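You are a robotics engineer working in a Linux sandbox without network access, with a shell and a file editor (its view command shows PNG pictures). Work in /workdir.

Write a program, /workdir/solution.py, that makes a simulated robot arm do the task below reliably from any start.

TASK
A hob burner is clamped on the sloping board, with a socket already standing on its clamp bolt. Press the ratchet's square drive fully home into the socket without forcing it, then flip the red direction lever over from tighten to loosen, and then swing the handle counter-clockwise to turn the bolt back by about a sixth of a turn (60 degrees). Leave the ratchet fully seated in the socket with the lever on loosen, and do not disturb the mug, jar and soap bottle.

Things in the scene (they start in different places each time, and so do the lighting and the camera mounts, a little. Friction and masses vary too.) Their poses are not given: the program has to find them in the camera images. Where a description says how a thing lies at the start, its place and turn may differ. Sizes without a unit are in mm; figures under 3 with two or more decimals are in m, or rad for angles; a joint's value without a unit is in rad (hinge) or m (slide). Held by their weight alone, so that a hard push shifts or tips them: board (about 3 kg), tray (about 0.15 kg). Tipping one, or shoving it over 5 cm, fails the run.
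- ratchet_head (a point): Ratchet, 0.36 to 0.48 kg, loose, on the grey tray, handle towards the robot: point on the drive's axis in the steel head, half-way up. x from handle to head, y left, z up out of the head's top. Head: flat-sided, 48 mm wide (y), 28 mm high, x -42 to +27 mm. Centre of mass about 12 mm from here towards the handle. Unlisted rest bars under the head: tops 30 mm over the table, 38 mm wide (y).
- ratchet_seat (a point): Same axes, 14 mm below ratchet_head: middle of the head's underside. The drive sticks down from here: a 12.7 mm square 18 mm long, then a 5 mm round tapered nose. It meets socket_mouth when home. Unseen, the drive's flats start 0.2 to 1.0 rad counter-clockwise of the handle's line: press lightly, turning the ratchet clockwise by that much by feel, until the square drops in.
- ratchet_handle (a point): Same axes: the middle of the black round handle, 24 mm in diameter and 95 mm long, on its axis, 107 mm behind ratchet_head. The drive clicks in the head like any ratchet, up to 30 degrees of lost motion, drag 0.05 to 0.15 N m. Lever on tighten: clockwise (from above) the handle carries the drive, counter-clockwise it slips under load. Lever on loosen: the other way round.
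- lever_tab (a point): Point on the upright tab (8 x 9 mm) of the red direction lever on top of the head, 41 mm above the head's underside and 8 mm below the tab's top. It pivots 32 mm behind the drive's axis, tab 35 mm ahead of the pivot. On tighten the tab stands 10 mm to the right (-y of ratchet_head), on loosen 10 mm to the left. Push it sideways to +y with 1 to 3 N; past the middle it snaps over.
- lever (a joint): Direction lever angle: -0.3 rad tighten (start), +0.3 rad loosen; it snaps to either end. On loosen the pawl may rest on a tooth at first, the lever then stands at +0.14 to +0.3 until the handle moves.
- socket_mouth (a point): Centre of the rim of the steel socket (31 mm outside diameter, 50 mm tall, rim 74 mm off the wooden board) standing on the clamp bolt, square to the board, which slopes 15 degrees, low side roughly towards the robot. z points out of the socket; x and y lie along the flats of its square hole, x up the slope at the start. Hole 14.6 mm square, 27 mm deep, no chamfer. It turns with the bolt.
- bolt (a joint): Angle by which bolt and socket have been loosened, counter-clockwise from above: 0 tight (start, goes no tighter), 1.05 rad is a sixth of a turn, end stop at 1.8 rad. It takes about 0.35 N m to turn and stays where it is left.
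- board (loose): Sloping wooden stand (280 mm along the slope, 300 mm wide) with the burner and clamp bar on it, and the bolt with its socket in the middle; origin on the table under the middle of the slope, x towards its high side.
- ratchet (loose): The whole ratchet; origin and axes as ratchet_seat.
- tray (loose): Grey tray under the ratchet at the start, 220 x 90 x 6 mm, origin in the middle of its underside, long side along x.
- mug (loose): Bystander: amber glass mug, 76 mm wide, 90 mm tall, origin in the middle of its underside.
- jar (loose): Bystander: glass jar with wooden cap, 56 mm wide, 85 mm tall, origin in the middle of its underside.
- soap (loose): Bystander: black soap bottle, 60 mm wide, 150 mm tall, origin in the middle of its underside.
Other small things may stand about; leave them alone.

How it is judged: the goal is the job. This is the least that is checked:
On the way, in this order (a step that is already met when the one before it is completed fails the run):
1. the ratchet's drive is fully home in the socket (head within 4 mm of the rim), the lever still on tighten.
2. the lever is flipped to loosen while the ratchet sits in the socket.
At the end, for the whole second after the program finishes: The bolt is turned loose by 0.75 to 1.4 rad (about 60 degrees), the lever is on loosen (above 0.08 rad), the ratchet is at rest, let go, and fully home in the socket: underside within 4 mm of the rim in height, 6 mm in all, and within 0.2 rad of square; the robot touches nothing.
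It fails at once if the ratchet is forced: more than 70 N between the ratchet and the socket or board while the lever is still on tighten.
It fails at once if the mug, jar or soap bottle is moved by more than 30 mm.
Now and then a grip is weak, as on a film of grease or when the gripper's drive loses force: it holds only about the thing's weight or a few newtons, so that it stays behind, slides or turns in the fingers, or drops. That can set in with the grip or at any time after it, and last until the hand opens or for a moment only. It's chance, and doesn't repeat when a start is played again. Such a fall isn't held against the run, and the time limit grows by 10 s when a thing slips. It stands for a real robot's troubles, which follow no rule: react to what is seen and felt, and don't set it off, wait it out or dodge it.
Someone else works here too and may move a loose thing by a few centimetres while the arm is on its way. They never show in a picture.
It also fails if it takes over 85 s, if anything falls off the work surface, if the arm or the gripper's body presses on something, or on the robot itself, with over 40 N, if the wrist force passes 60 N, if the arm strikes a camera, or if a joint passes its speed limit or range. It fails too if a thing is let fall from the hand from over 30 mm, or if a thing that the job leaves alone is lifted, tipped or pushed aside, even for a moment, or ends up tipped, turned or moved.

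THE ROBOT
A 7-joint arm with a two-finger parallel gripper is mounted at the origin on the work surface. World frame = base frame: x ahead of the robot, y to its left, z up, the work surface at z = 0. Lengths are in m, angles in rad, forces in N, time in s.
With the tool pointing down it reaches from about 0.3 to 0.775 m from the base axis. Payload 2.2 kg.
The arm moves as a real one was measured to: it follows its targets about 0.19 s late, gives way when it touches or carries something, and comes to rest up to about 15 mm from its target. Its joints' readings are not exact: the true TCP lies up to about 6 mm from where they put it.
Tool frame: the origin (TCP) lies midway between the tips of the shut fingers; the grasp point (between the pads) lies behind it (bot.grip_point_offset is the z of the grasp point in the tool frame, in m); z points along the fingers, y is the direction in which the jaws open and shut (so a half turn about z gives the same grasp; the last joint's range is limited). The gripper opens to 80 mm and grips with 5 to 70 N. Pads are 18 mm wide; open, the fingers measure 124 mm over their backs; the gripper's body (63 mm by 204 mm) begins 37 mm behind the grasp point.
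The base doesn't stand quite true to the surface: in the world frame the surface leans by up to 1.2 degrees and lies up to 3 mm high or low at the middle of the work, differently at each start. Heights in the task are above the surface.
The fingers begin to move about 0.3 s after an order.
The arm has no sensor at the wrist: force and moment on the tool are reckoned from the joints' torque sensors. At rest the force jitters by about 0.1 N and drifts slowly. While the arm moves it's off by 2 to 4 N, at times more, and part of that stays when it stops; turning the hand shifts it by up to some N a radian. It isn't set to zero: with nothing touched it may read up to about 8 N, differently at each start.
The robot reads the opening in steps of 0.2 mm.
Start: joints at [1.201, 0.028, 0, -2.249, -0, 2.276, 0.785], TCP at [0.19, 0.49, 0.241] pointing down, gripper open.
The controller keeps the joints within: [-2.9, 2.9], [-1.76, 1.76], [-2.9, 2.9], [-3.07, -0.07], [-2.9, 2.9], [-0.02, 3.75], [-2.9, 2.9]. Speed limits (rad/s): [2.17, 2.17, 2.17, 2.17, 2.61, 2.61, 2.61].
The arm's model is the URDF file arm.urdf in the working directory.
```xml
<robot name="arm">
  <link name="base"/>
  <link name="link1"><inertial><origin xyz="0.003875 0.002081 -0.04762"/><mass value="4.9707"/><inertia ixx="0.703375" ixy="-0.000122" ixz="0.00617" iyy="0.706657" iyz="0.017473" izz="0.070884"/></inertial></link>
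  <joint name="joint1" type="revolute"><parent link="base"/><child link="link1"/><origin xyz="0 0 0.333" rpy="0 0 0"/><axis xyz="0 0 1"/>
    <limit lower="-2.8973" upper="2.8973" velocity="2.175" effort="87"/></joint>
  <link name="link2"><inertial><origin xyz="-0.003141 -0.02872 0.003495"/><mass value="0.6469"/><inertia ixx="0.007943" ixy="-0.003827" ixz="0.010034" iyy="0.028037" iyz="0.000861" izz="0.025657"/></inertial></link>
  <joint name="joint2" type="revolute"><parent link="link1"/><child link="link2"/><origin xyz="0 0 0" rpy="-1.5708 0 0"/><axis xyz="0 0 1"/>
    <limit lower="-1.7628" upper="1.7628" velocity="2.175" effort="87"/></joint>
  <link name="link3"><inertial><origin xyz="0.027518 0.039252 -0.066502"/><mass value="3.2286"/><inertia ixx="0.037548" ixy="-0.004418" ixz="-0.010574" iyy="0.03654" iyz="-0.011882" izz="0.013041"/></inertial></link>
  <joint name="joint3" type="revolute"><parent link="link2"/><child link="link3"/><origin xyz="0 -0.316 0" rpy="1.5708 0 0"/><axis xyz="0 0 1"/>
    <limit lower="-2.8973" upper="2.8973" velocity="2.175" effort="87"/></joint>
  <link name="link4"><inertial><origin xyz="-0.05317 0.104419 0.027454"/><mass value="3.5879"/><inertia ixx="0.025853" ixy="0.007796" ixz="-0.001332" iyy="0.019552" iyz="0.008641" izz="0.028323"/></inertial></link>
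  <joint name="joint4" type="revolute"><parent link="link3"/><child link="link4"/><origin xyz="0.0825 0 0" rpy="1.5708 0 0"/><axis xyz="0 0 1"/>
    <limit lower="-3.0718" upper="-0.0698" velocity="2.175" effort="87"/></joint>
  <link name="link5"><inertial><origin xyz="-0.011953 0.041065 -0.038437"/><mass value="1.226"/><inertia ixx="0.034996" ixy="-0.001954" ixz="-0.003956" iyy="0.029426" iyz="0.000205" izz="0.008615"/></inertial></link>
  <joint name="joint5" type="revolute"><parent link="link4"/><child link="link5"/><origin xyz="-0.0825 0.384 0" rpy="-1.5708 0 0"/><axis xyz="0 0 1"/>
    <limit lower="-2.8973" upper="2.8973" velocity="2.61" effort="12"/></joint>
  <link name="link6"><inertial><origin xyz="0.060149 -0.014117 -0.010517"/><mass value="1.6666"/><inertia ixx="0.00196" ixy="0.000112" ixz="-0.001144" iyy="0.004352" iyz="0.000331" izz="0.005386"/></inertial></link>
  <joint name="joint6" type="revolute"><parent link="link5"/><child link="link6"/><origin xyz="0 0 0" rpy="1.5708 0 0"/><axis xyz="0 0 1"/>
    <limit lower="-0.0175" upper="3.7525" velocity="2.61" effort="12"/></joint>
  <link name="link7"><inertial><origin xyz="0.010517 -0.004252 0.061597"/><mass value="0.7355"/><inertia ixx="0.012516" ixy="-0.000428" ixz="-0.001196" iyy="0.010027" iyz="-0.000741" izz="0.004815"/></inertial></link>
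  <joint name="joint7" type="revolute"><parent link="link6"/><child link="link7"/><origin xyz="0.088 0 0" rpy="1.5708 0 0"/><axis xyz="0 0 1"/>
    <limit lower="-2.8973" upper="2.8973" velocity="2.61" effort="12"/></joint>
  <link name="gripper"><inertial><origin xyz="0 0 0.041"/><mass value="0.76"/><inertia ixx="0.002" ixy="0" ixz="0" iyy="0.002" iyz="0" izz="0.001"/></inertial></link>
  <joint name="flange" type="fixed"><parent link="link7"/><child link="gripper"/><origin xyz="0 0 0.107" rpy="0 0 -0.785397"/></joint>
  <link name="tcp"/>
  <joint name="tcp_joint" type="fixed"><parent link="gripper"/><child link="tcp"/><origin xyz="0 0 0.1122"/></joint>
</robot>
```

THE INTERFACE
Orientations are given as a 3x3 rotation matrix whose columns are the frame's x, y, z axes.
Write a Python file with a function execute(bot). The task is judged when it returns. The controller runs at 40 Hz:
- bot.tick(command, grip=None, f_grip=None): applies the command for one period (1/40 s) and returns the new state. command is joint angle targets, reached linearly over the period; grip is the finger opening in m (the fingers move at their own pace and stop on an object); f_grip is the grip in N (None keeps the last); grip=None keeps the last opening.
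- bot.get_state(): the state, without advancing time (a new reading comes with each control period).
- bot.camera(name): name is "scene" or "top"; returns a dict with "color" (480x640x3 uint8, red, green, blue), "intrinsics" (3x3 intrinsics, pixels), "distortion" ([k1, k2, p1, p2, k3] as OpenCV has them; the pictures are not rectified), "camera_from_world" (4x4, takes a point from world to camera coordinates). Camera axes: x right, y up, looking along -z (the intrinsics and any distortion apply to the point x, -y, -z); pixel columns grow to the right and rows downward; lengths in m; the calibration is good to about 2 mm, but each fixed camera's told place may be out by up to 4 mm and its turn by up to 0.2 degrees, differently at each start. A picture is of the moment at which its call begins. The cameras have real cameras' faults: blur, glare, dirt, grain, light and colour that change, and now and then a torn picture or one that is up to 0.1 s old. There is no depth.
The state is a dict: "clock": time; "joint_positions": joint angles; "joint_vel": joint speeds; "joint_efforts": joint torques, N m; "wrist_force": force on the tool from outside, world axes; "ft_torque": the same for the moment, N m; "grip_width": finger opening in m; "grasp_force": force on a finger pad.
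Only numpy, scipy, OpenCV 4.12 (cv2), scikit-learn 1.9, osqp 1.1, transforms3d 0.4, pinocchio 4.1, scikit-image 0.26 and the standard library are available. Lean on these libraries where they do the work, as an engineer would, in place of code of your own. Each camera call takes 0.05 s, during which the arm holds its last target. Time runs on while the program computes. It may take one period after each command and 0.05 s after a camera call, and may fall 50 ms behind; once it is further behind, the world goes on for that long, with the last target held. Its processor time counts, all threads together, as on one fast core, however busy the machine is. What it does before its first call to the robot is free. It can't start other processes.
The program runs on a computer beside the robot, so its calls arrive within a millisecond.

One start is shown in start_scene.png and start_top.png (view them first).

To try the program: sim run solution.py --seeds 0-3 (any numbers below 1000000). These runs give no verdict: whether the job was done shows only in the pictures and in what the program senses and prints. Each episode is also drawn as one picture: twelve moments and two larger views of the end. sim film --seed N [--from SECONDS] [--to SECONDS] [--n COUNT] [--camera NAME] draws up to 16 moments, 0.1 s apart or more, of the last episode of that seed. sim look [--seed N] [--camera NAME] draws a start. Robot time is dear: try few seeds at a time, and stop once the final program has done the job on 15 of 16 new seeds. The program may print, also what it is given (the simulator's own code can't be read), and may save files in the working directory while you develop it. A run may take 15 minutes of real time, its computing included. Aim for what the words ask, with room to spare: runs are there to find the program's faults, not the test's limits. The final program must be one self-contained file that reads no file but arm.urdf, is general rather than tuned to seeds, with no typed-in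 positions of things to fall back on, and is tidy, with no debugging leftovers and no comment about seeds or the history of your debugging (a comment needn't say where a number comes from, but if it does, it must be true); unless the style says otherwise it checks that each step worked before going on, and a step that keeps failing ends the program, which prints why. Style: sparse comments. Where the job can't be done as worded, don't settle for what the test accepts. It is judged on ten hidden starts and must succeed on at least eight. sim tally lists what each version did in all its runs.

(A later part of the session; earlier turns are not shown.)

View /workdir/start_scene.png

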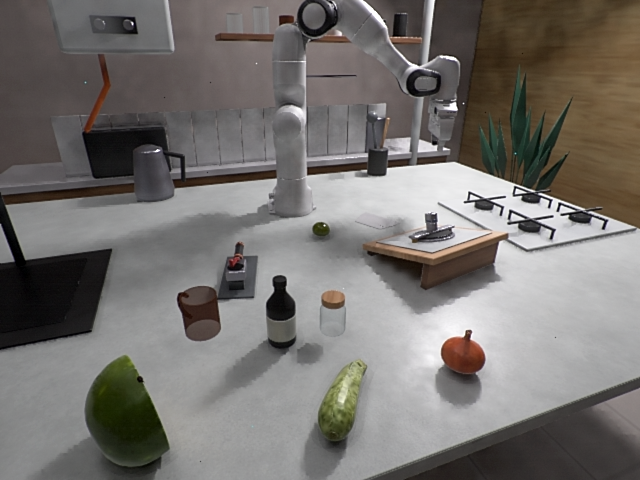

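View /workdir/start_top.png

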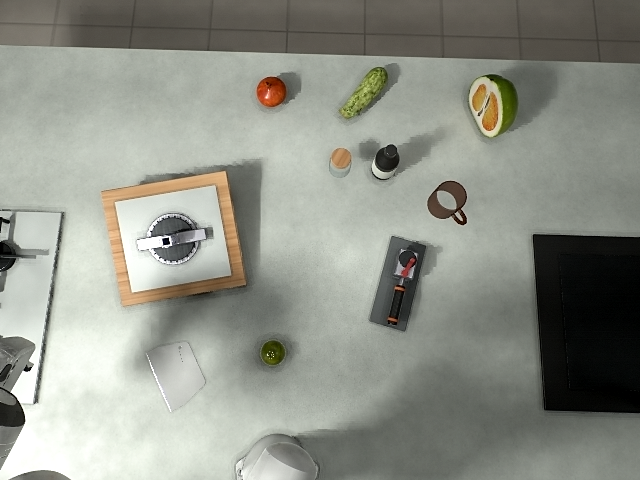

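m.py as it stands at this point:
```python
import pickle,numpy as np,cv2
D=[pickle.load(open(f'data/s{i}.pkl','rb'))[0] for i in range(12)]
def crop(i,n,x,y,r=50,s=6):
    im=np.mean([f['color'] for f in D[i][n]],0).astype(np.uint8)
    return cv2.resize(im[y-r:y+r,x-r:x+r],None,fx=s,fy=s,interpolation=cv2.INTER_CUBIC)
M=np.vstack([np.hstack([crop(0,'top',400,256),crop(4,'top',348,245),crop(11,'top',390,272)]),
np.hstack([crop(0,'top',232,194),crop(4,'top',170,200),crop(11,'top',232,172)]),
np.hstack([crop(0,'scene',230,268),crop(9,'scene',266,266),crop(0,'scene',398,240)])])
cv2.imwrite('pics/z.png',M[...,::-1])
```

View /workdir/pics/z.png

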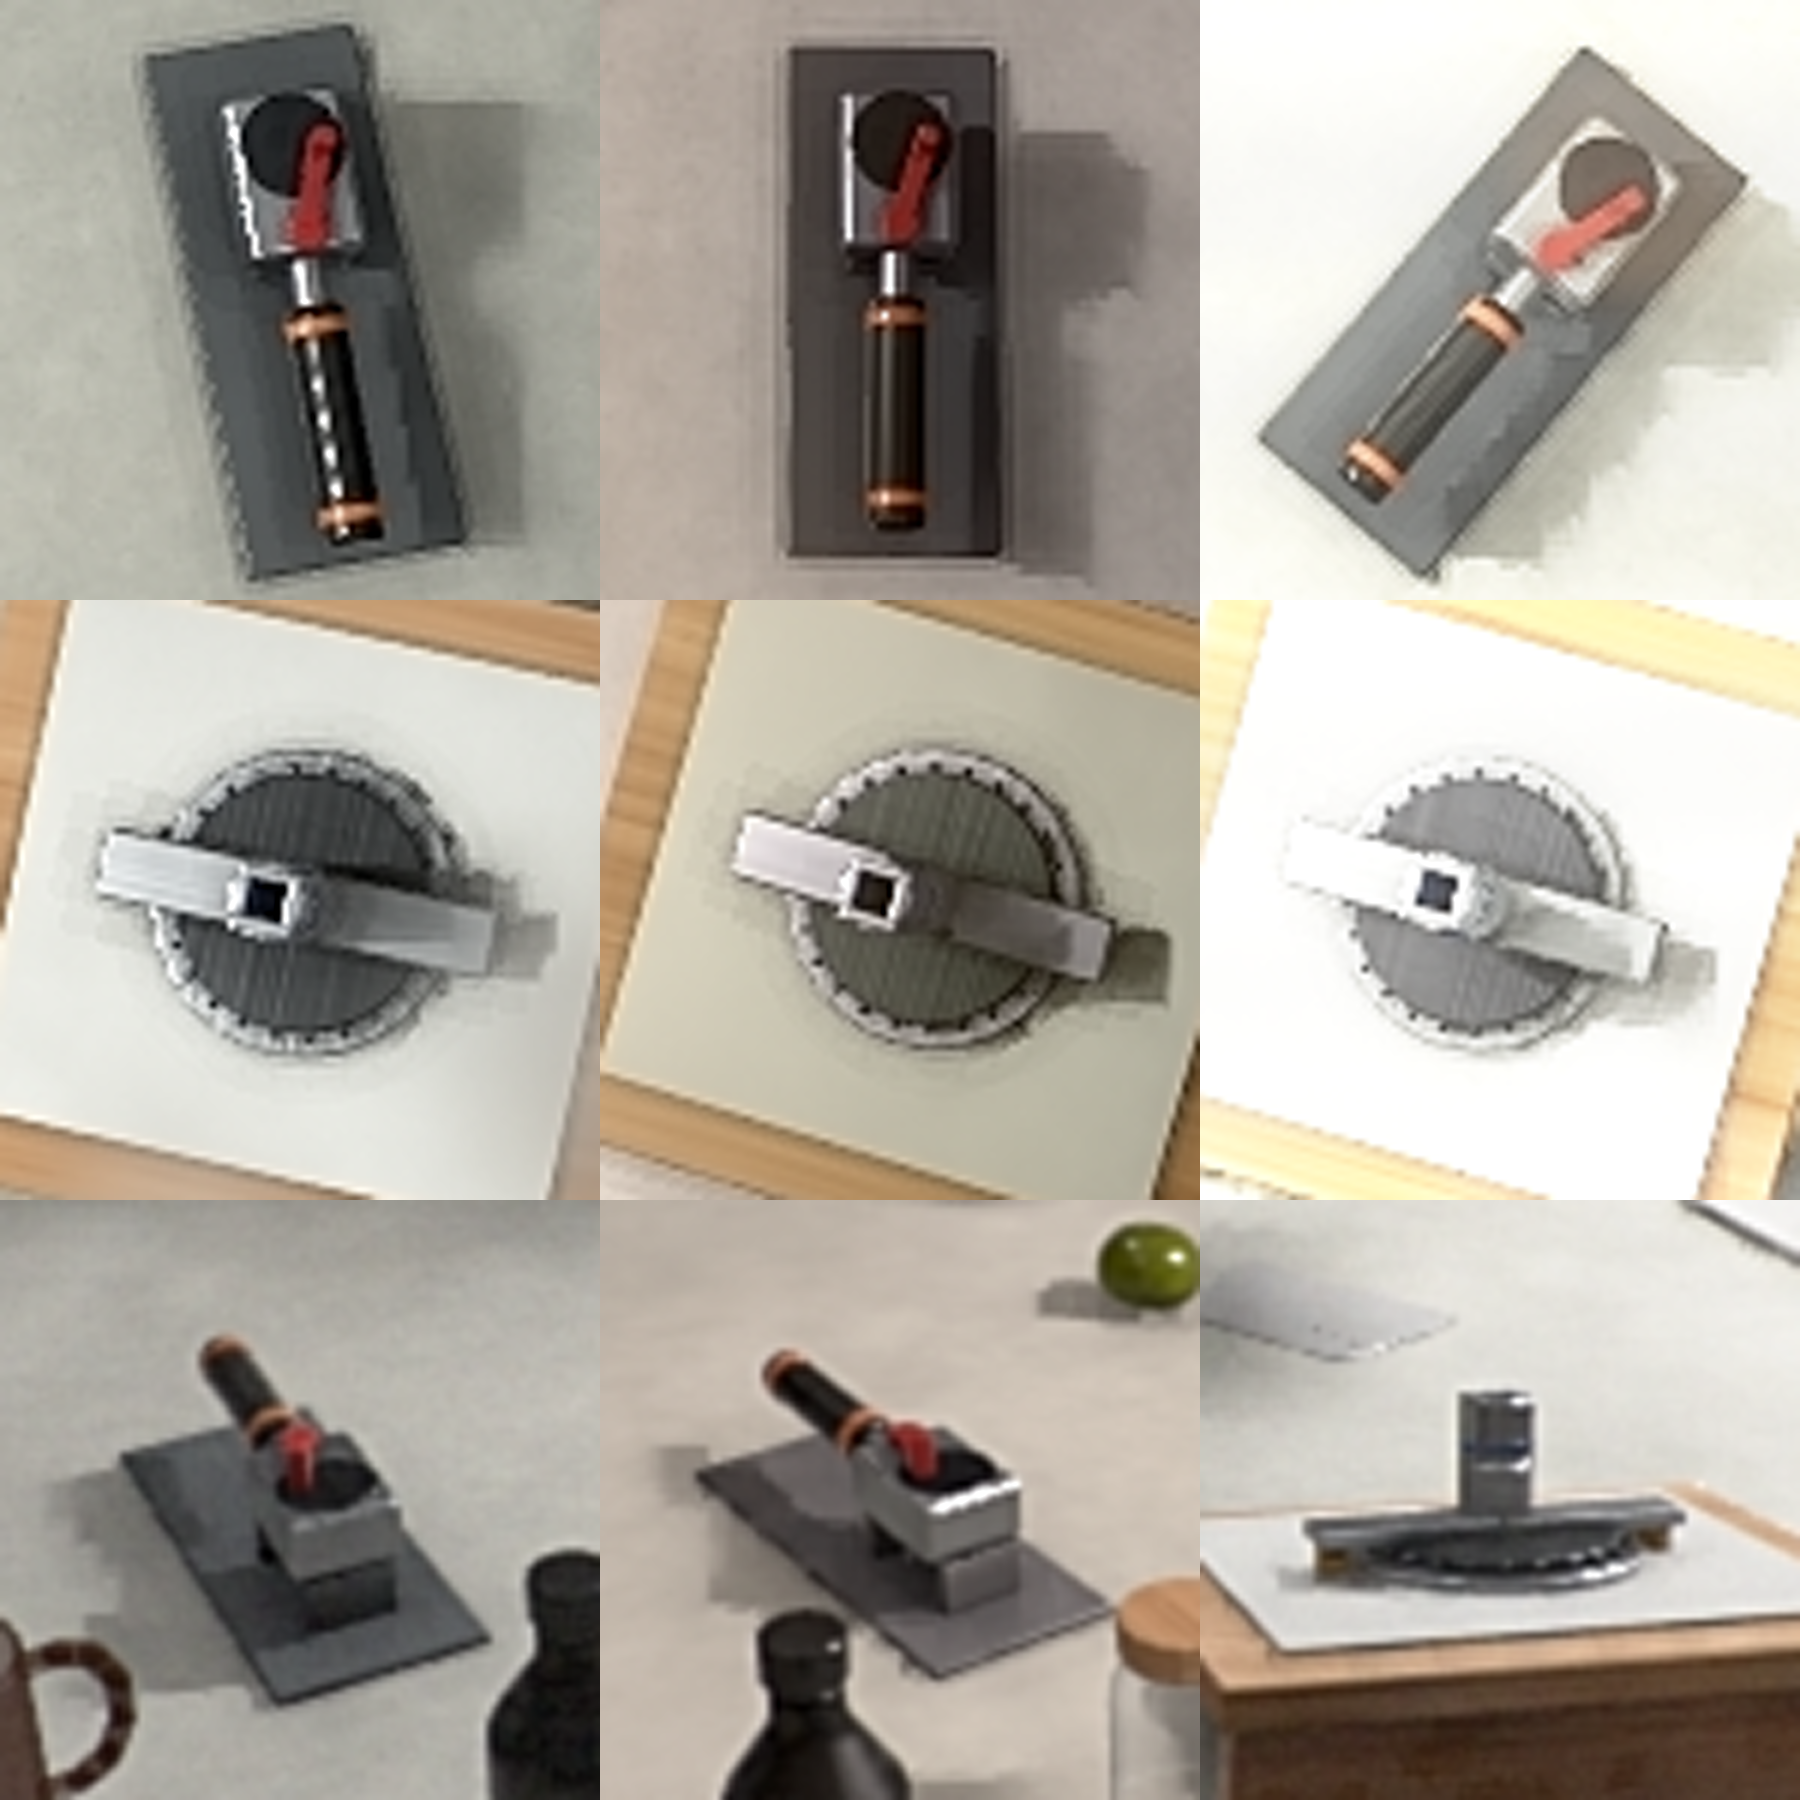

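```bash
cd /workdir; cat > geo.py <<'E'
import pickle,numpy as np,cv2
from scipy.optimize import least_squares
from scipy.spatial.transform import Rotation as Ro
np.set_printoptions(precision=4,suppress=True,linewidth=160)
D=[pickle.load(open(f'data/s{i}.pkl','rb'))[0] for i in range(12)]
class V:
    def __init__(s,fr):
        c=fr[0]; s.im=np.median([f['color'] for f in fr],0).astype(np.float32)
        s.K=np.array(c['intrinsics']);s.d=np.array(c['distortion'],float)
        T=np.diag([1,-1,-1,1.])@np.array(c['camera_from_world']);s.R=T[:3,:3];s.t=T[:3,3];s.o=-s.R.T@s.t
    def pr(s,P): return cv2.projectPoints(P.reshape(-1,3),cv2.Rodrigues(s.R)[0],s.t,s.K,s.d)[0].reshape(P.shape[:-1]+(2,))
    def at(s,uv,z):
        n=cv2.undistortPoints(np.array(uv,float).reshape(1,1,2),s.K,s.d).ravel();r=s.R.T@[*n,1];return s.o+r*(z-s.o[2])/r[2]
    def samp(s,P):
        uv=s.pr(P).astype(np.float32);return cv2.remap(s.im,uv[...,0],uv[...,1],cv2.INTER_CUBIC)
A=[];B=[];C=[]
for d in D:
    v=V(d['top']);w=V(d['scene']);im=v.im/np.median(v.im.reshape(-1,3),0)*np.median(v.im)
    R,G,Bl=im.transpose(2,0,1);warm=(R-Bl)/(R+G+Bl+40)
    n,lab,st,ce=cv2.connectedComponentsWithStats((warm>.13).astype(np.uint8))
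    c=[(v.at(ce[k],.054),st[k,4]) for k in range(1,n) if 14<st[k,4]<70]
    c=[p for p,a in c if .25<p[0]<.55 and -.35<p[1]<-.03]
    pr=[(a,b) for a in c for b in c if a[0]>b[0] and .065<np.linalg.norm(a-b)<.085]
    if pr:
        a,b=min(pr,key=lambda p:p[0][0]);ex=(a-b)/np.linalg.norm(a-b);ey=np.cross([0,0,1],ex);o=(a+b)/2+.107*ex;o[2]=.057
        X,Y=np.meshgrid(np.arange(-.18,.06,.0002),np.arange(.05,-.05,-.0002));A.append(v.samp(o+X[...,None]*ex+Y[...,None]*ey))
        print('rat',o,np.arctan2(ex[1],ex[0]).round(2),np.linalg.norm(a-b).round(4),end=' ')
    n,lab,st,ce=cv2.connectedComponentsWithStats((warm>.07).astype(np.uint8))
    k=max((k for k in range(1,n) if 100<st[k,2]<170 and 100<st[k,3]<170),key=lambda k:st[k,4])
    h=cv2.convexHull(np.argwhere(lab==k)[:,::-1].astype(np.int32));q=cv2.approxPolyN(h.astype(np.float32),4).reshape(4,2)
    q=q[np.argsort(np.arctan2(*(q-q.mean(0)).T[::-1]))]
    M=np.array([[.14,.15,0],[.14,-.15,0],[-.14,-.15,0],[-.14,.15,0]])
    Rb=lambda y:Ro.from_euler('ZY',[y,-np.radians(15)]).as_matrix()
    r=least_squares(lambda p:(v.pr(M@Rb(p[3]).T+p[:3])-q).ravel(),[.5,.15,.05,0]);print(r.x,r.cost.round(1))
    r=least_squares(lambda p:(v.pr(M@Rb(p[2]).T+[p[0],p[1],.055])-q).ravel(),[.5,.15,0]);o=np.array([*r.x[:2],.055]);Rr=Rb(r.x[2])
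    X,Y=np.meshgrid(np.arange(-.16,.16,.0004),np.arange(.16,-.16,-.0004));B.append(v.samp(o+X[...,None]*Rr[:,0]+Y[...,None]*Rr[:,1]))
    sd=np.cross(o-w.o,Rr[:,2]);sd/=np.linalg.norm(sd)
    X,Y=np.meshgrid(np.arange(-.05,.05,.0005),np.arange(.12,0,-.0005));t=w.samp(o+X[...,None]*sd+Y[...,None]*Rr[:,2]);t[92,::4]=(255,0,0);t[::4,100]=(255,0,0);C.append(t)
cv2.imwrite('pics/a.png',np.vstack([np.mean(A,0),np.hstack(C[:6]),np.hstack(C[6:])])[...,::-1]);cv2.imwrite('pics/b.png',np.mean(B,0)[...,::-1])
E
python geo.py
cat > idn.py <<'E'
import numpy as np,pickle
def execute(bot):
    q0=np.array([1.201,0.028,0,-2.249,0,2.276,0.785]);L=[]
    def t(q,**k):
        s=bot.tick(q,**k);L.append((q.copy(),s))
    def mv(a,b,T):
        n=int(T*40)
        for i in range(1,n+1):
            u=i/n;t(a+(b-a)*(10*u**3-15*u**4+6*u**5))
    q1=np.array([.3,0.1,0,-2.0,0.1,1.9,-.3])
    mv(q0,q1,1.5);mv(q1,q1,1)
    for sg in (1,-1):
        for i in range(30): t(q1+(sg>0)*.03*np.array([1,-1,1,1,1,1,1]),grip=0 if sg>0 else None)
    for i in range(160): t(q1+.04*np.sin(i/160*2*np.pi)*np.array([1,-1,1,1,1,1,1]),grip=.08)
    q2=q1.copy();q2[6]-=1
    mv(q1,q2,2.5);mv(q2,q1,2.5)
    pickle.dump(L,open('data/id.pkl','wb'))
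E
sim run idn.py --seeds 0; python -c "import matplotlib; print(matplotlib.__version__)"
```

View /workdir/pics/a.png

View /workdir/pics/b.png

```text
rat [ 0.5242 -0.2847  0.057 ] 0.13 0.0742 [0.6606 0.11   0.0177 0.0063] 1866.9
rat [ 0.5153 -0.3426  0.057 ] -0.09 0.0728 [0.6618 0.2473 0.0654 0.2213] 0.5
[ 0.6168  0.1298  0.08   -0.2039] 0.8
rat [ 0.524  -0.1568  0.057 ] 0.32 0.0735 [ 0.661   0.0812  0.0785 -0.1128] 0.4
[ 0.5705  0.2603  0.0921 -0.2086] 6.8
[ 0.6083  0.1292  0.0629 -0.1151] 1.1
rat [ 0.5166 -0.2481  0.057 ] 0.16 0.0732 [ 0.5886  0.1643  0.0791 -0.0661] 0.7
[0.5855 0.1113 0.0755 0.0054] 0.5
rat [ 0.4564 -0.3207  0.057 ] -0.57 0.0719 [0.5525 0.2005 0.078  0.1431] 0.2
rat [ 0.5127 -0.17    0.057 ] 0.21 0.0723 [0.7009 0.0803 0.0669 0.1402] 0.7
[ 0.5762  0.1143  0.0768 -0.1755] 0.6
rat [ 0.4802 -0.2912  0.057 ] -0.64 0.074 seed 0: ran (14.3 s)
  peaks (forces smoothed over 0.04 s; joint_speed as a share of its limit): {'wrist_N': 3.63, 'joint_speed': 0.53}
seed 0 drawn, picture: /workdir/pics/film_13_0.png
1 run
Traceback (most recent call last):
  File "/workdir/geo.py", line 29, in <module>
    k=max((k for k in range(1,n) if 100<st[k,2]<170 and 100<st[k,3]<170),key=lambda k:st[k,4])
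ValueError: max() iterable argument is empty
Traceback (most recent call last):
  File "<string>", line 1, in <module>
    import matplotlib; print(matplotlib.__version__)
    ^^^^^^^^^^^^^^^^^
ModuleNotFoundError: No module named 'matplotlib'
```

```text
The path /workdir/pics/a.png does not exist. Please provide a valid path.
```

```text
The path /workdir/pics/b.png does not exist. Please provide a valid path.
```

```bash
cd /workdir; sed -i 's/^for d in D:/for d in [D[i] for i in (1,2,3,5,6,7,8,9,10,4,1,2)]:/; s/\.055\]/.074]/g' geo.py; python geo.py >/dev/null
cat > plot.py <<'E'
import numpy as np,cv2
COL=[(0,0,220),(0,160,0),(220,0,0),(0,150,200),(200,0,200),(160,160,0),(0,0,0)]
def plot(t,panels,fn,W=1700,H=210):
    out=[];t=np.array(t)
    for name,Y in panels:
        Y=np.array(Y,float).reshape(len(t),-1);im=np.full((H,W,3),255,np.uint8);lo,hi=np.nanmin(Y),np.nanmax(Y)+1e-9
        fx=lambda x:70+(x-t[0])/(t[-1]-t[0])*(W-80);fy=lambda y:H-15-(y-lo)/(hi-lo)*(H-30)
        st=10**np.floor(np.log10((hi-lo)/2));st*= 1 if (hi-lo)/st<7 else 2 if (hi-lo)/st<14 else 5
        for y in np.arange(np.ceil(lo/st)*st,hi,st):
            cv2.line(im,(70,int(fy(y))),(W,int(fy(y))),(220,)*3);cv2.putText(im,'%.4g'%round(y,6),(2,int(fy(y))+4),0,.4,(0,0,0))
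        for x in np.arange(np.ceil(t[0]),t[-1]):
            cv2.line(im,(int(fx(x)),0),(int(fx(x)),H),(225,)*3);cv2.putText(im,'%d'%x,(int(fx(x)),H-2),0,.35,(0,0,0))
        for k in range(Y.shape[1]): cv2.polylines(im,[np.c_[fx(t),fy(Y[:,k])].astype(np.int32)],False,COL[k],1,cv2.LINE_AA)
        cv2.putText(im,name,(80,12),0,.5,(0,0,0));out.append(im)
    cv2.imwrite(fn,np.vstack(out))
E
cat > p1.py <<'E'
import pickle,numpy as np
from plot import plot
L=pickle.load(open('data/id.pkl','rb'));g=lambda k:np.array([s[k] for q,s in L]);qc=np.array([q for q,s in L]);t=g('clock');q=g('joint_positions')
q1=np.array([.3,0.1,0,-2.0,0.1,1.9,-.3])
plot(t,[('q-q1',np.clip(q-q1,-.05,.05)),('err',np.clip(qc-q,-.04,.04)),('F',g('wrist_force')),('M',g('ft_torque')),('tau7',g('joint_efforts')[:,6]),('w',g('grip_width'))],'pics/p.png',H=270)
print(q[90:99].std(0))
E
python p1.py
```

View /workdir/pics/a.png

View /workdir/pics/b.png

View /workdir/pics/p.png

```text
[4.64995932e-06 6.45993514e-06 3.58768102e-06 3.54663897e-06
 6.84348143e-06 3.77099179e-06 4.61905028e-06]
[ WARN:0@4.825] global loadsave.cpp:1063 imwrite_ Unsupported depth image for selected encoder is fallbacked to CV_8U.
```

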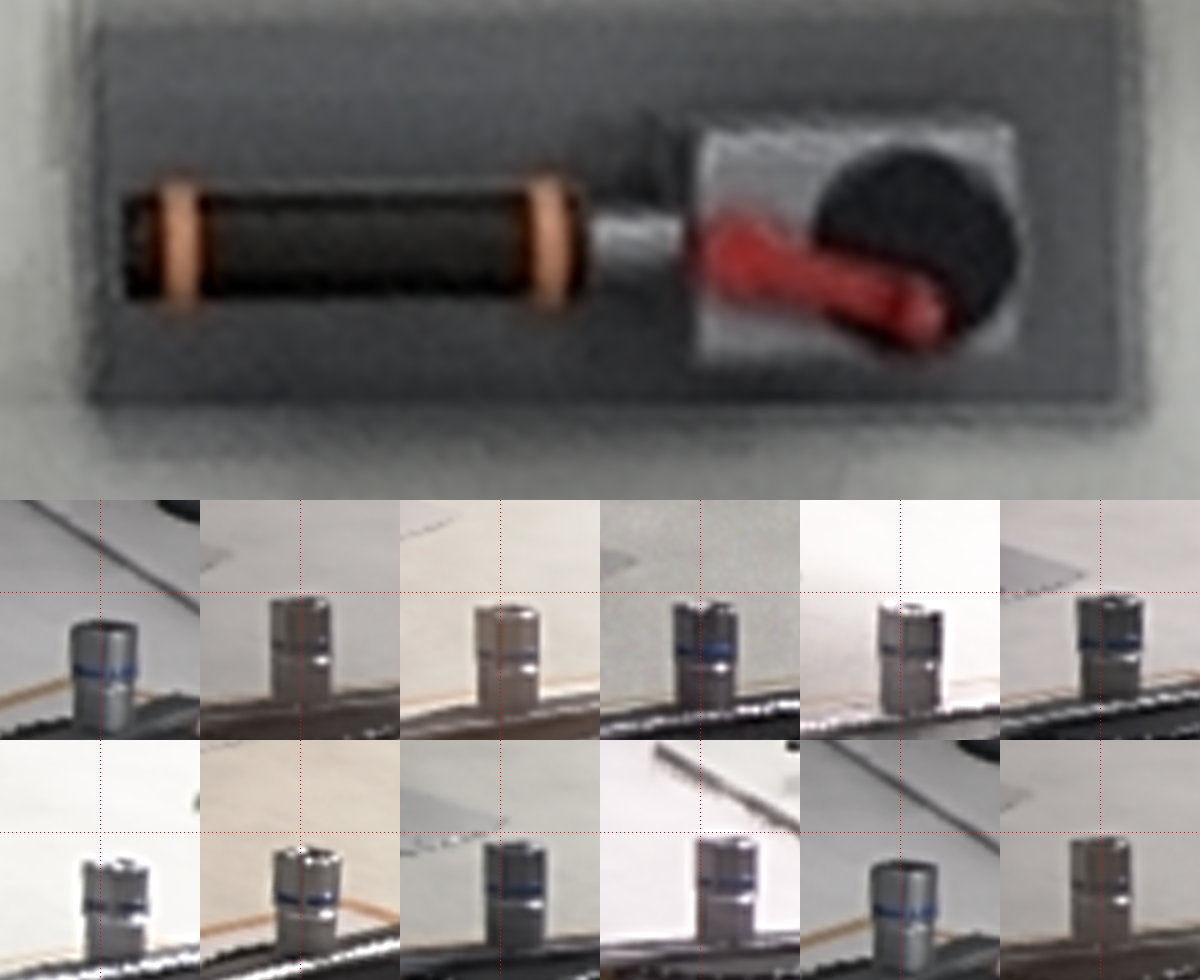

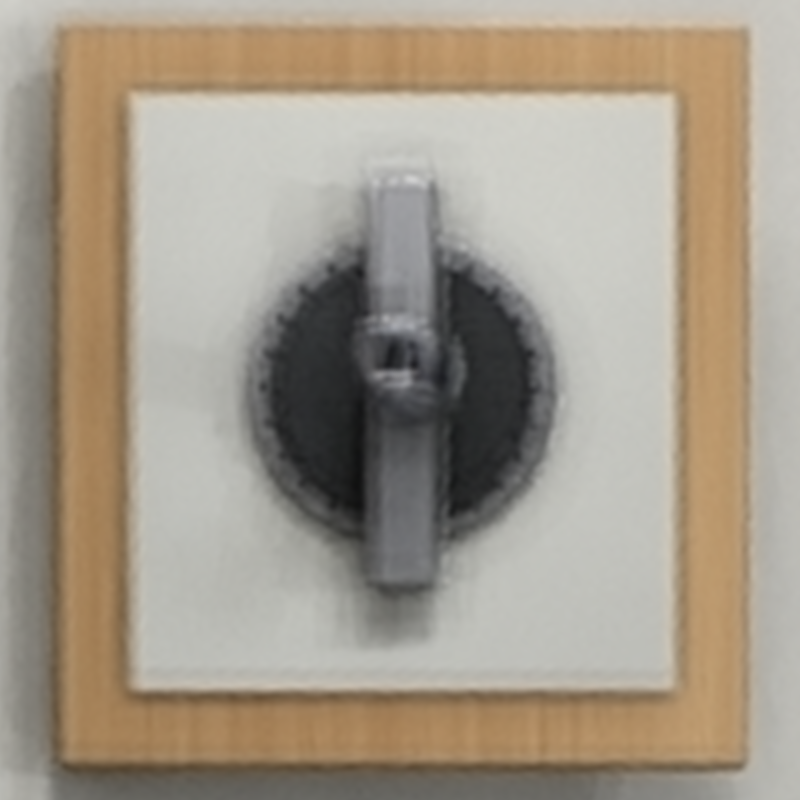

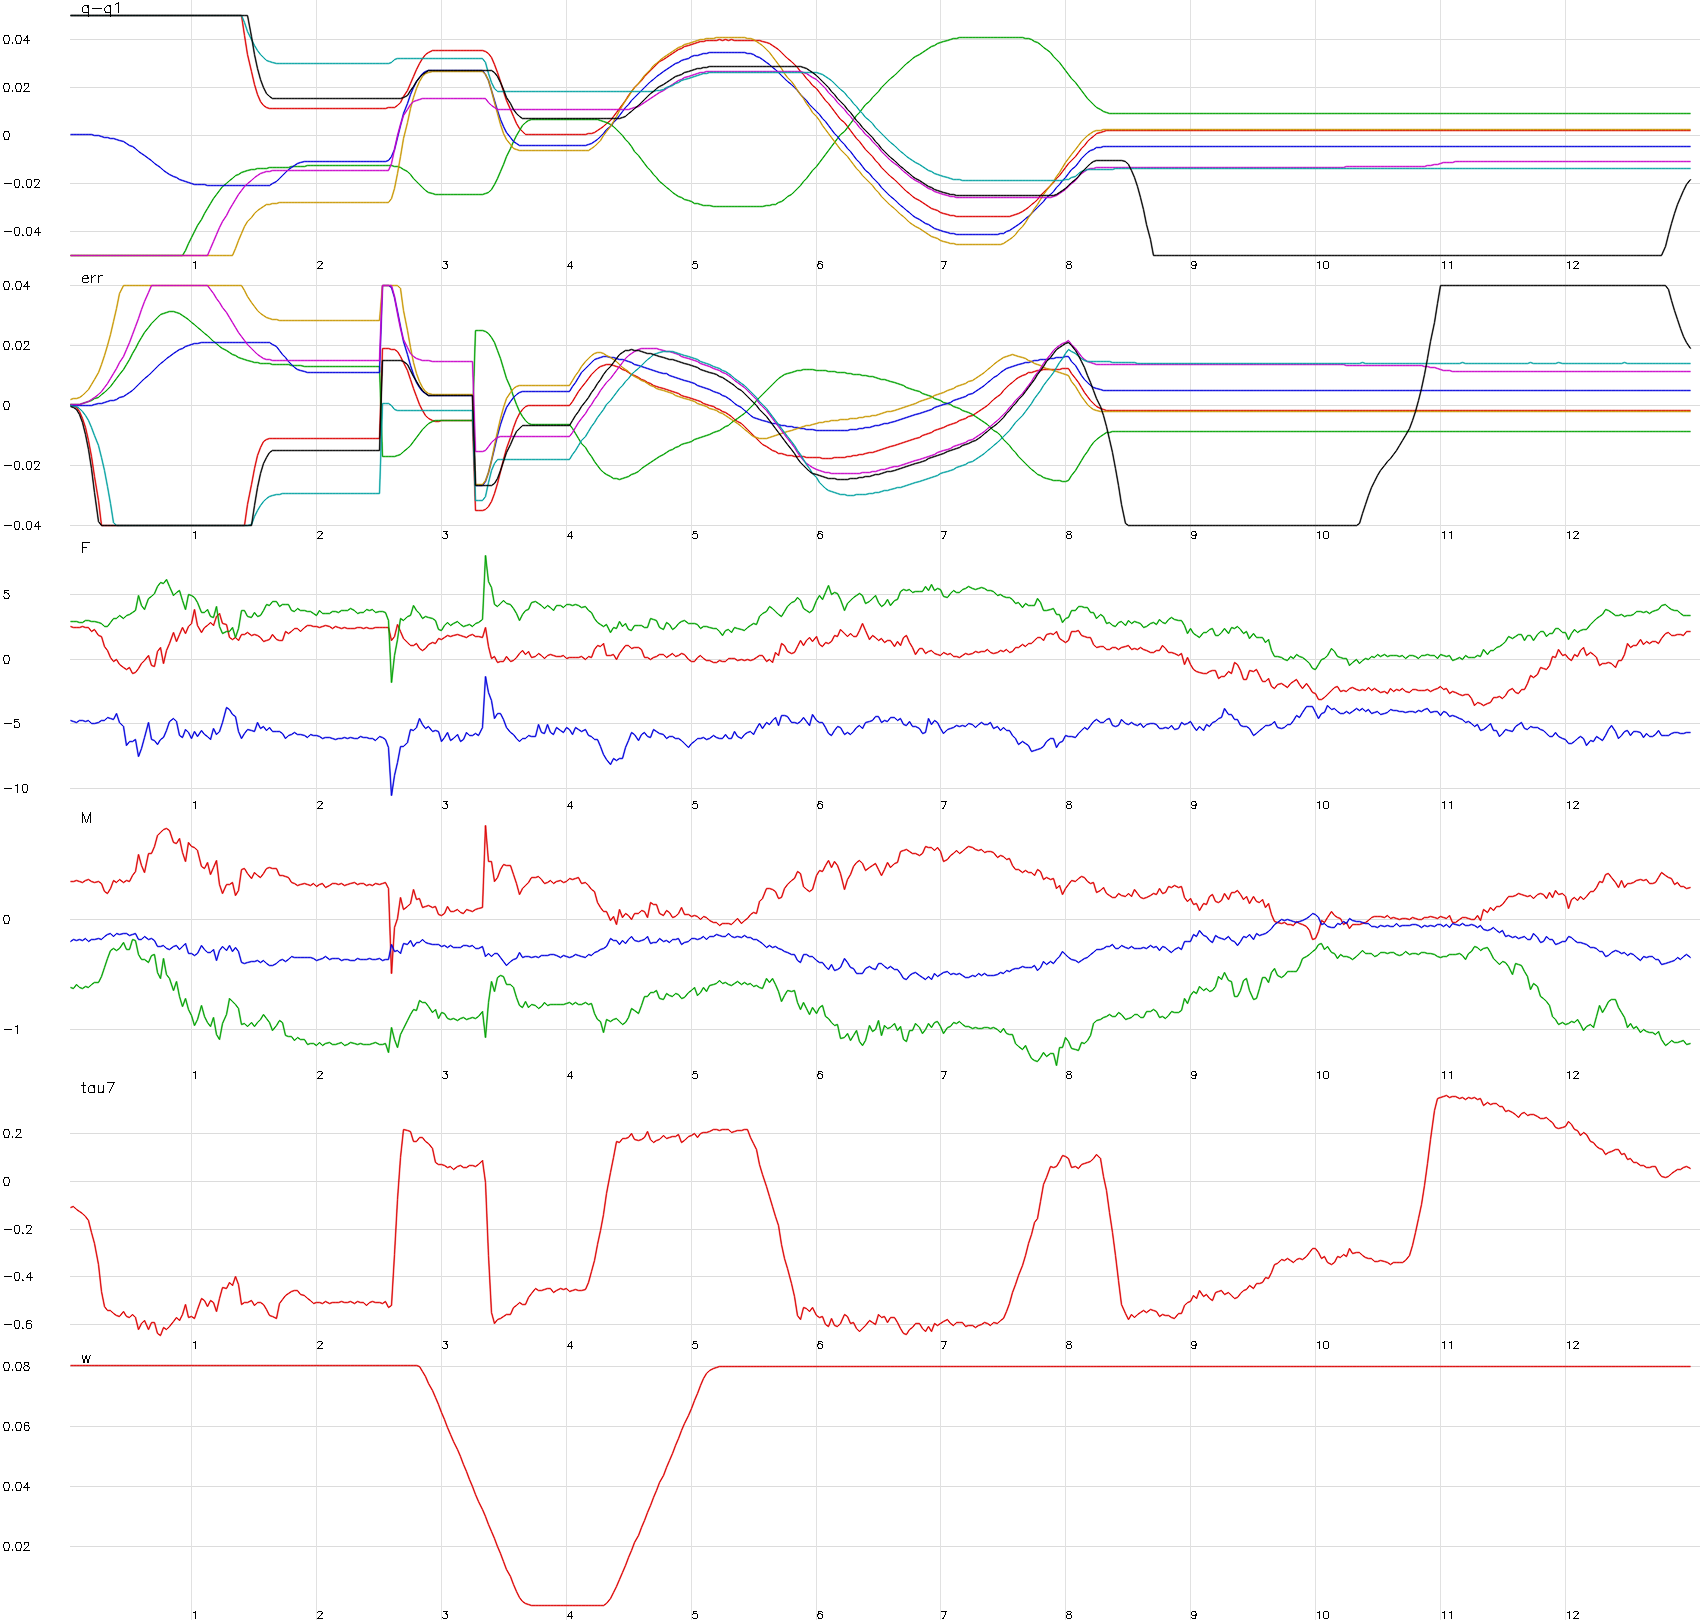

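```bash
cd /workdir; rm pics/look_*; for s in $(seq 12 41); do sim look --seed $s --camera top; done | awk '{print $2}' > looks.txt; python - <<'E'
import cv2,numpy as np
F=open('looks.txt').read().split();I=[]
for i,f in enumerate(F):
    im=cv2.imread(f)[90:350,170:520].copy();cv2.putText(im,str(i+12),(5,250),0,.7,(0,0,255),2);I.append(im)
cv2.imwrite('pics/z.png',np.vstack([np.hstack(I[i*5:i*5+5]) for i in range(6)]))
E
```

View /workdir/pics/z.png

View /workdir/pics/film_13_0.png

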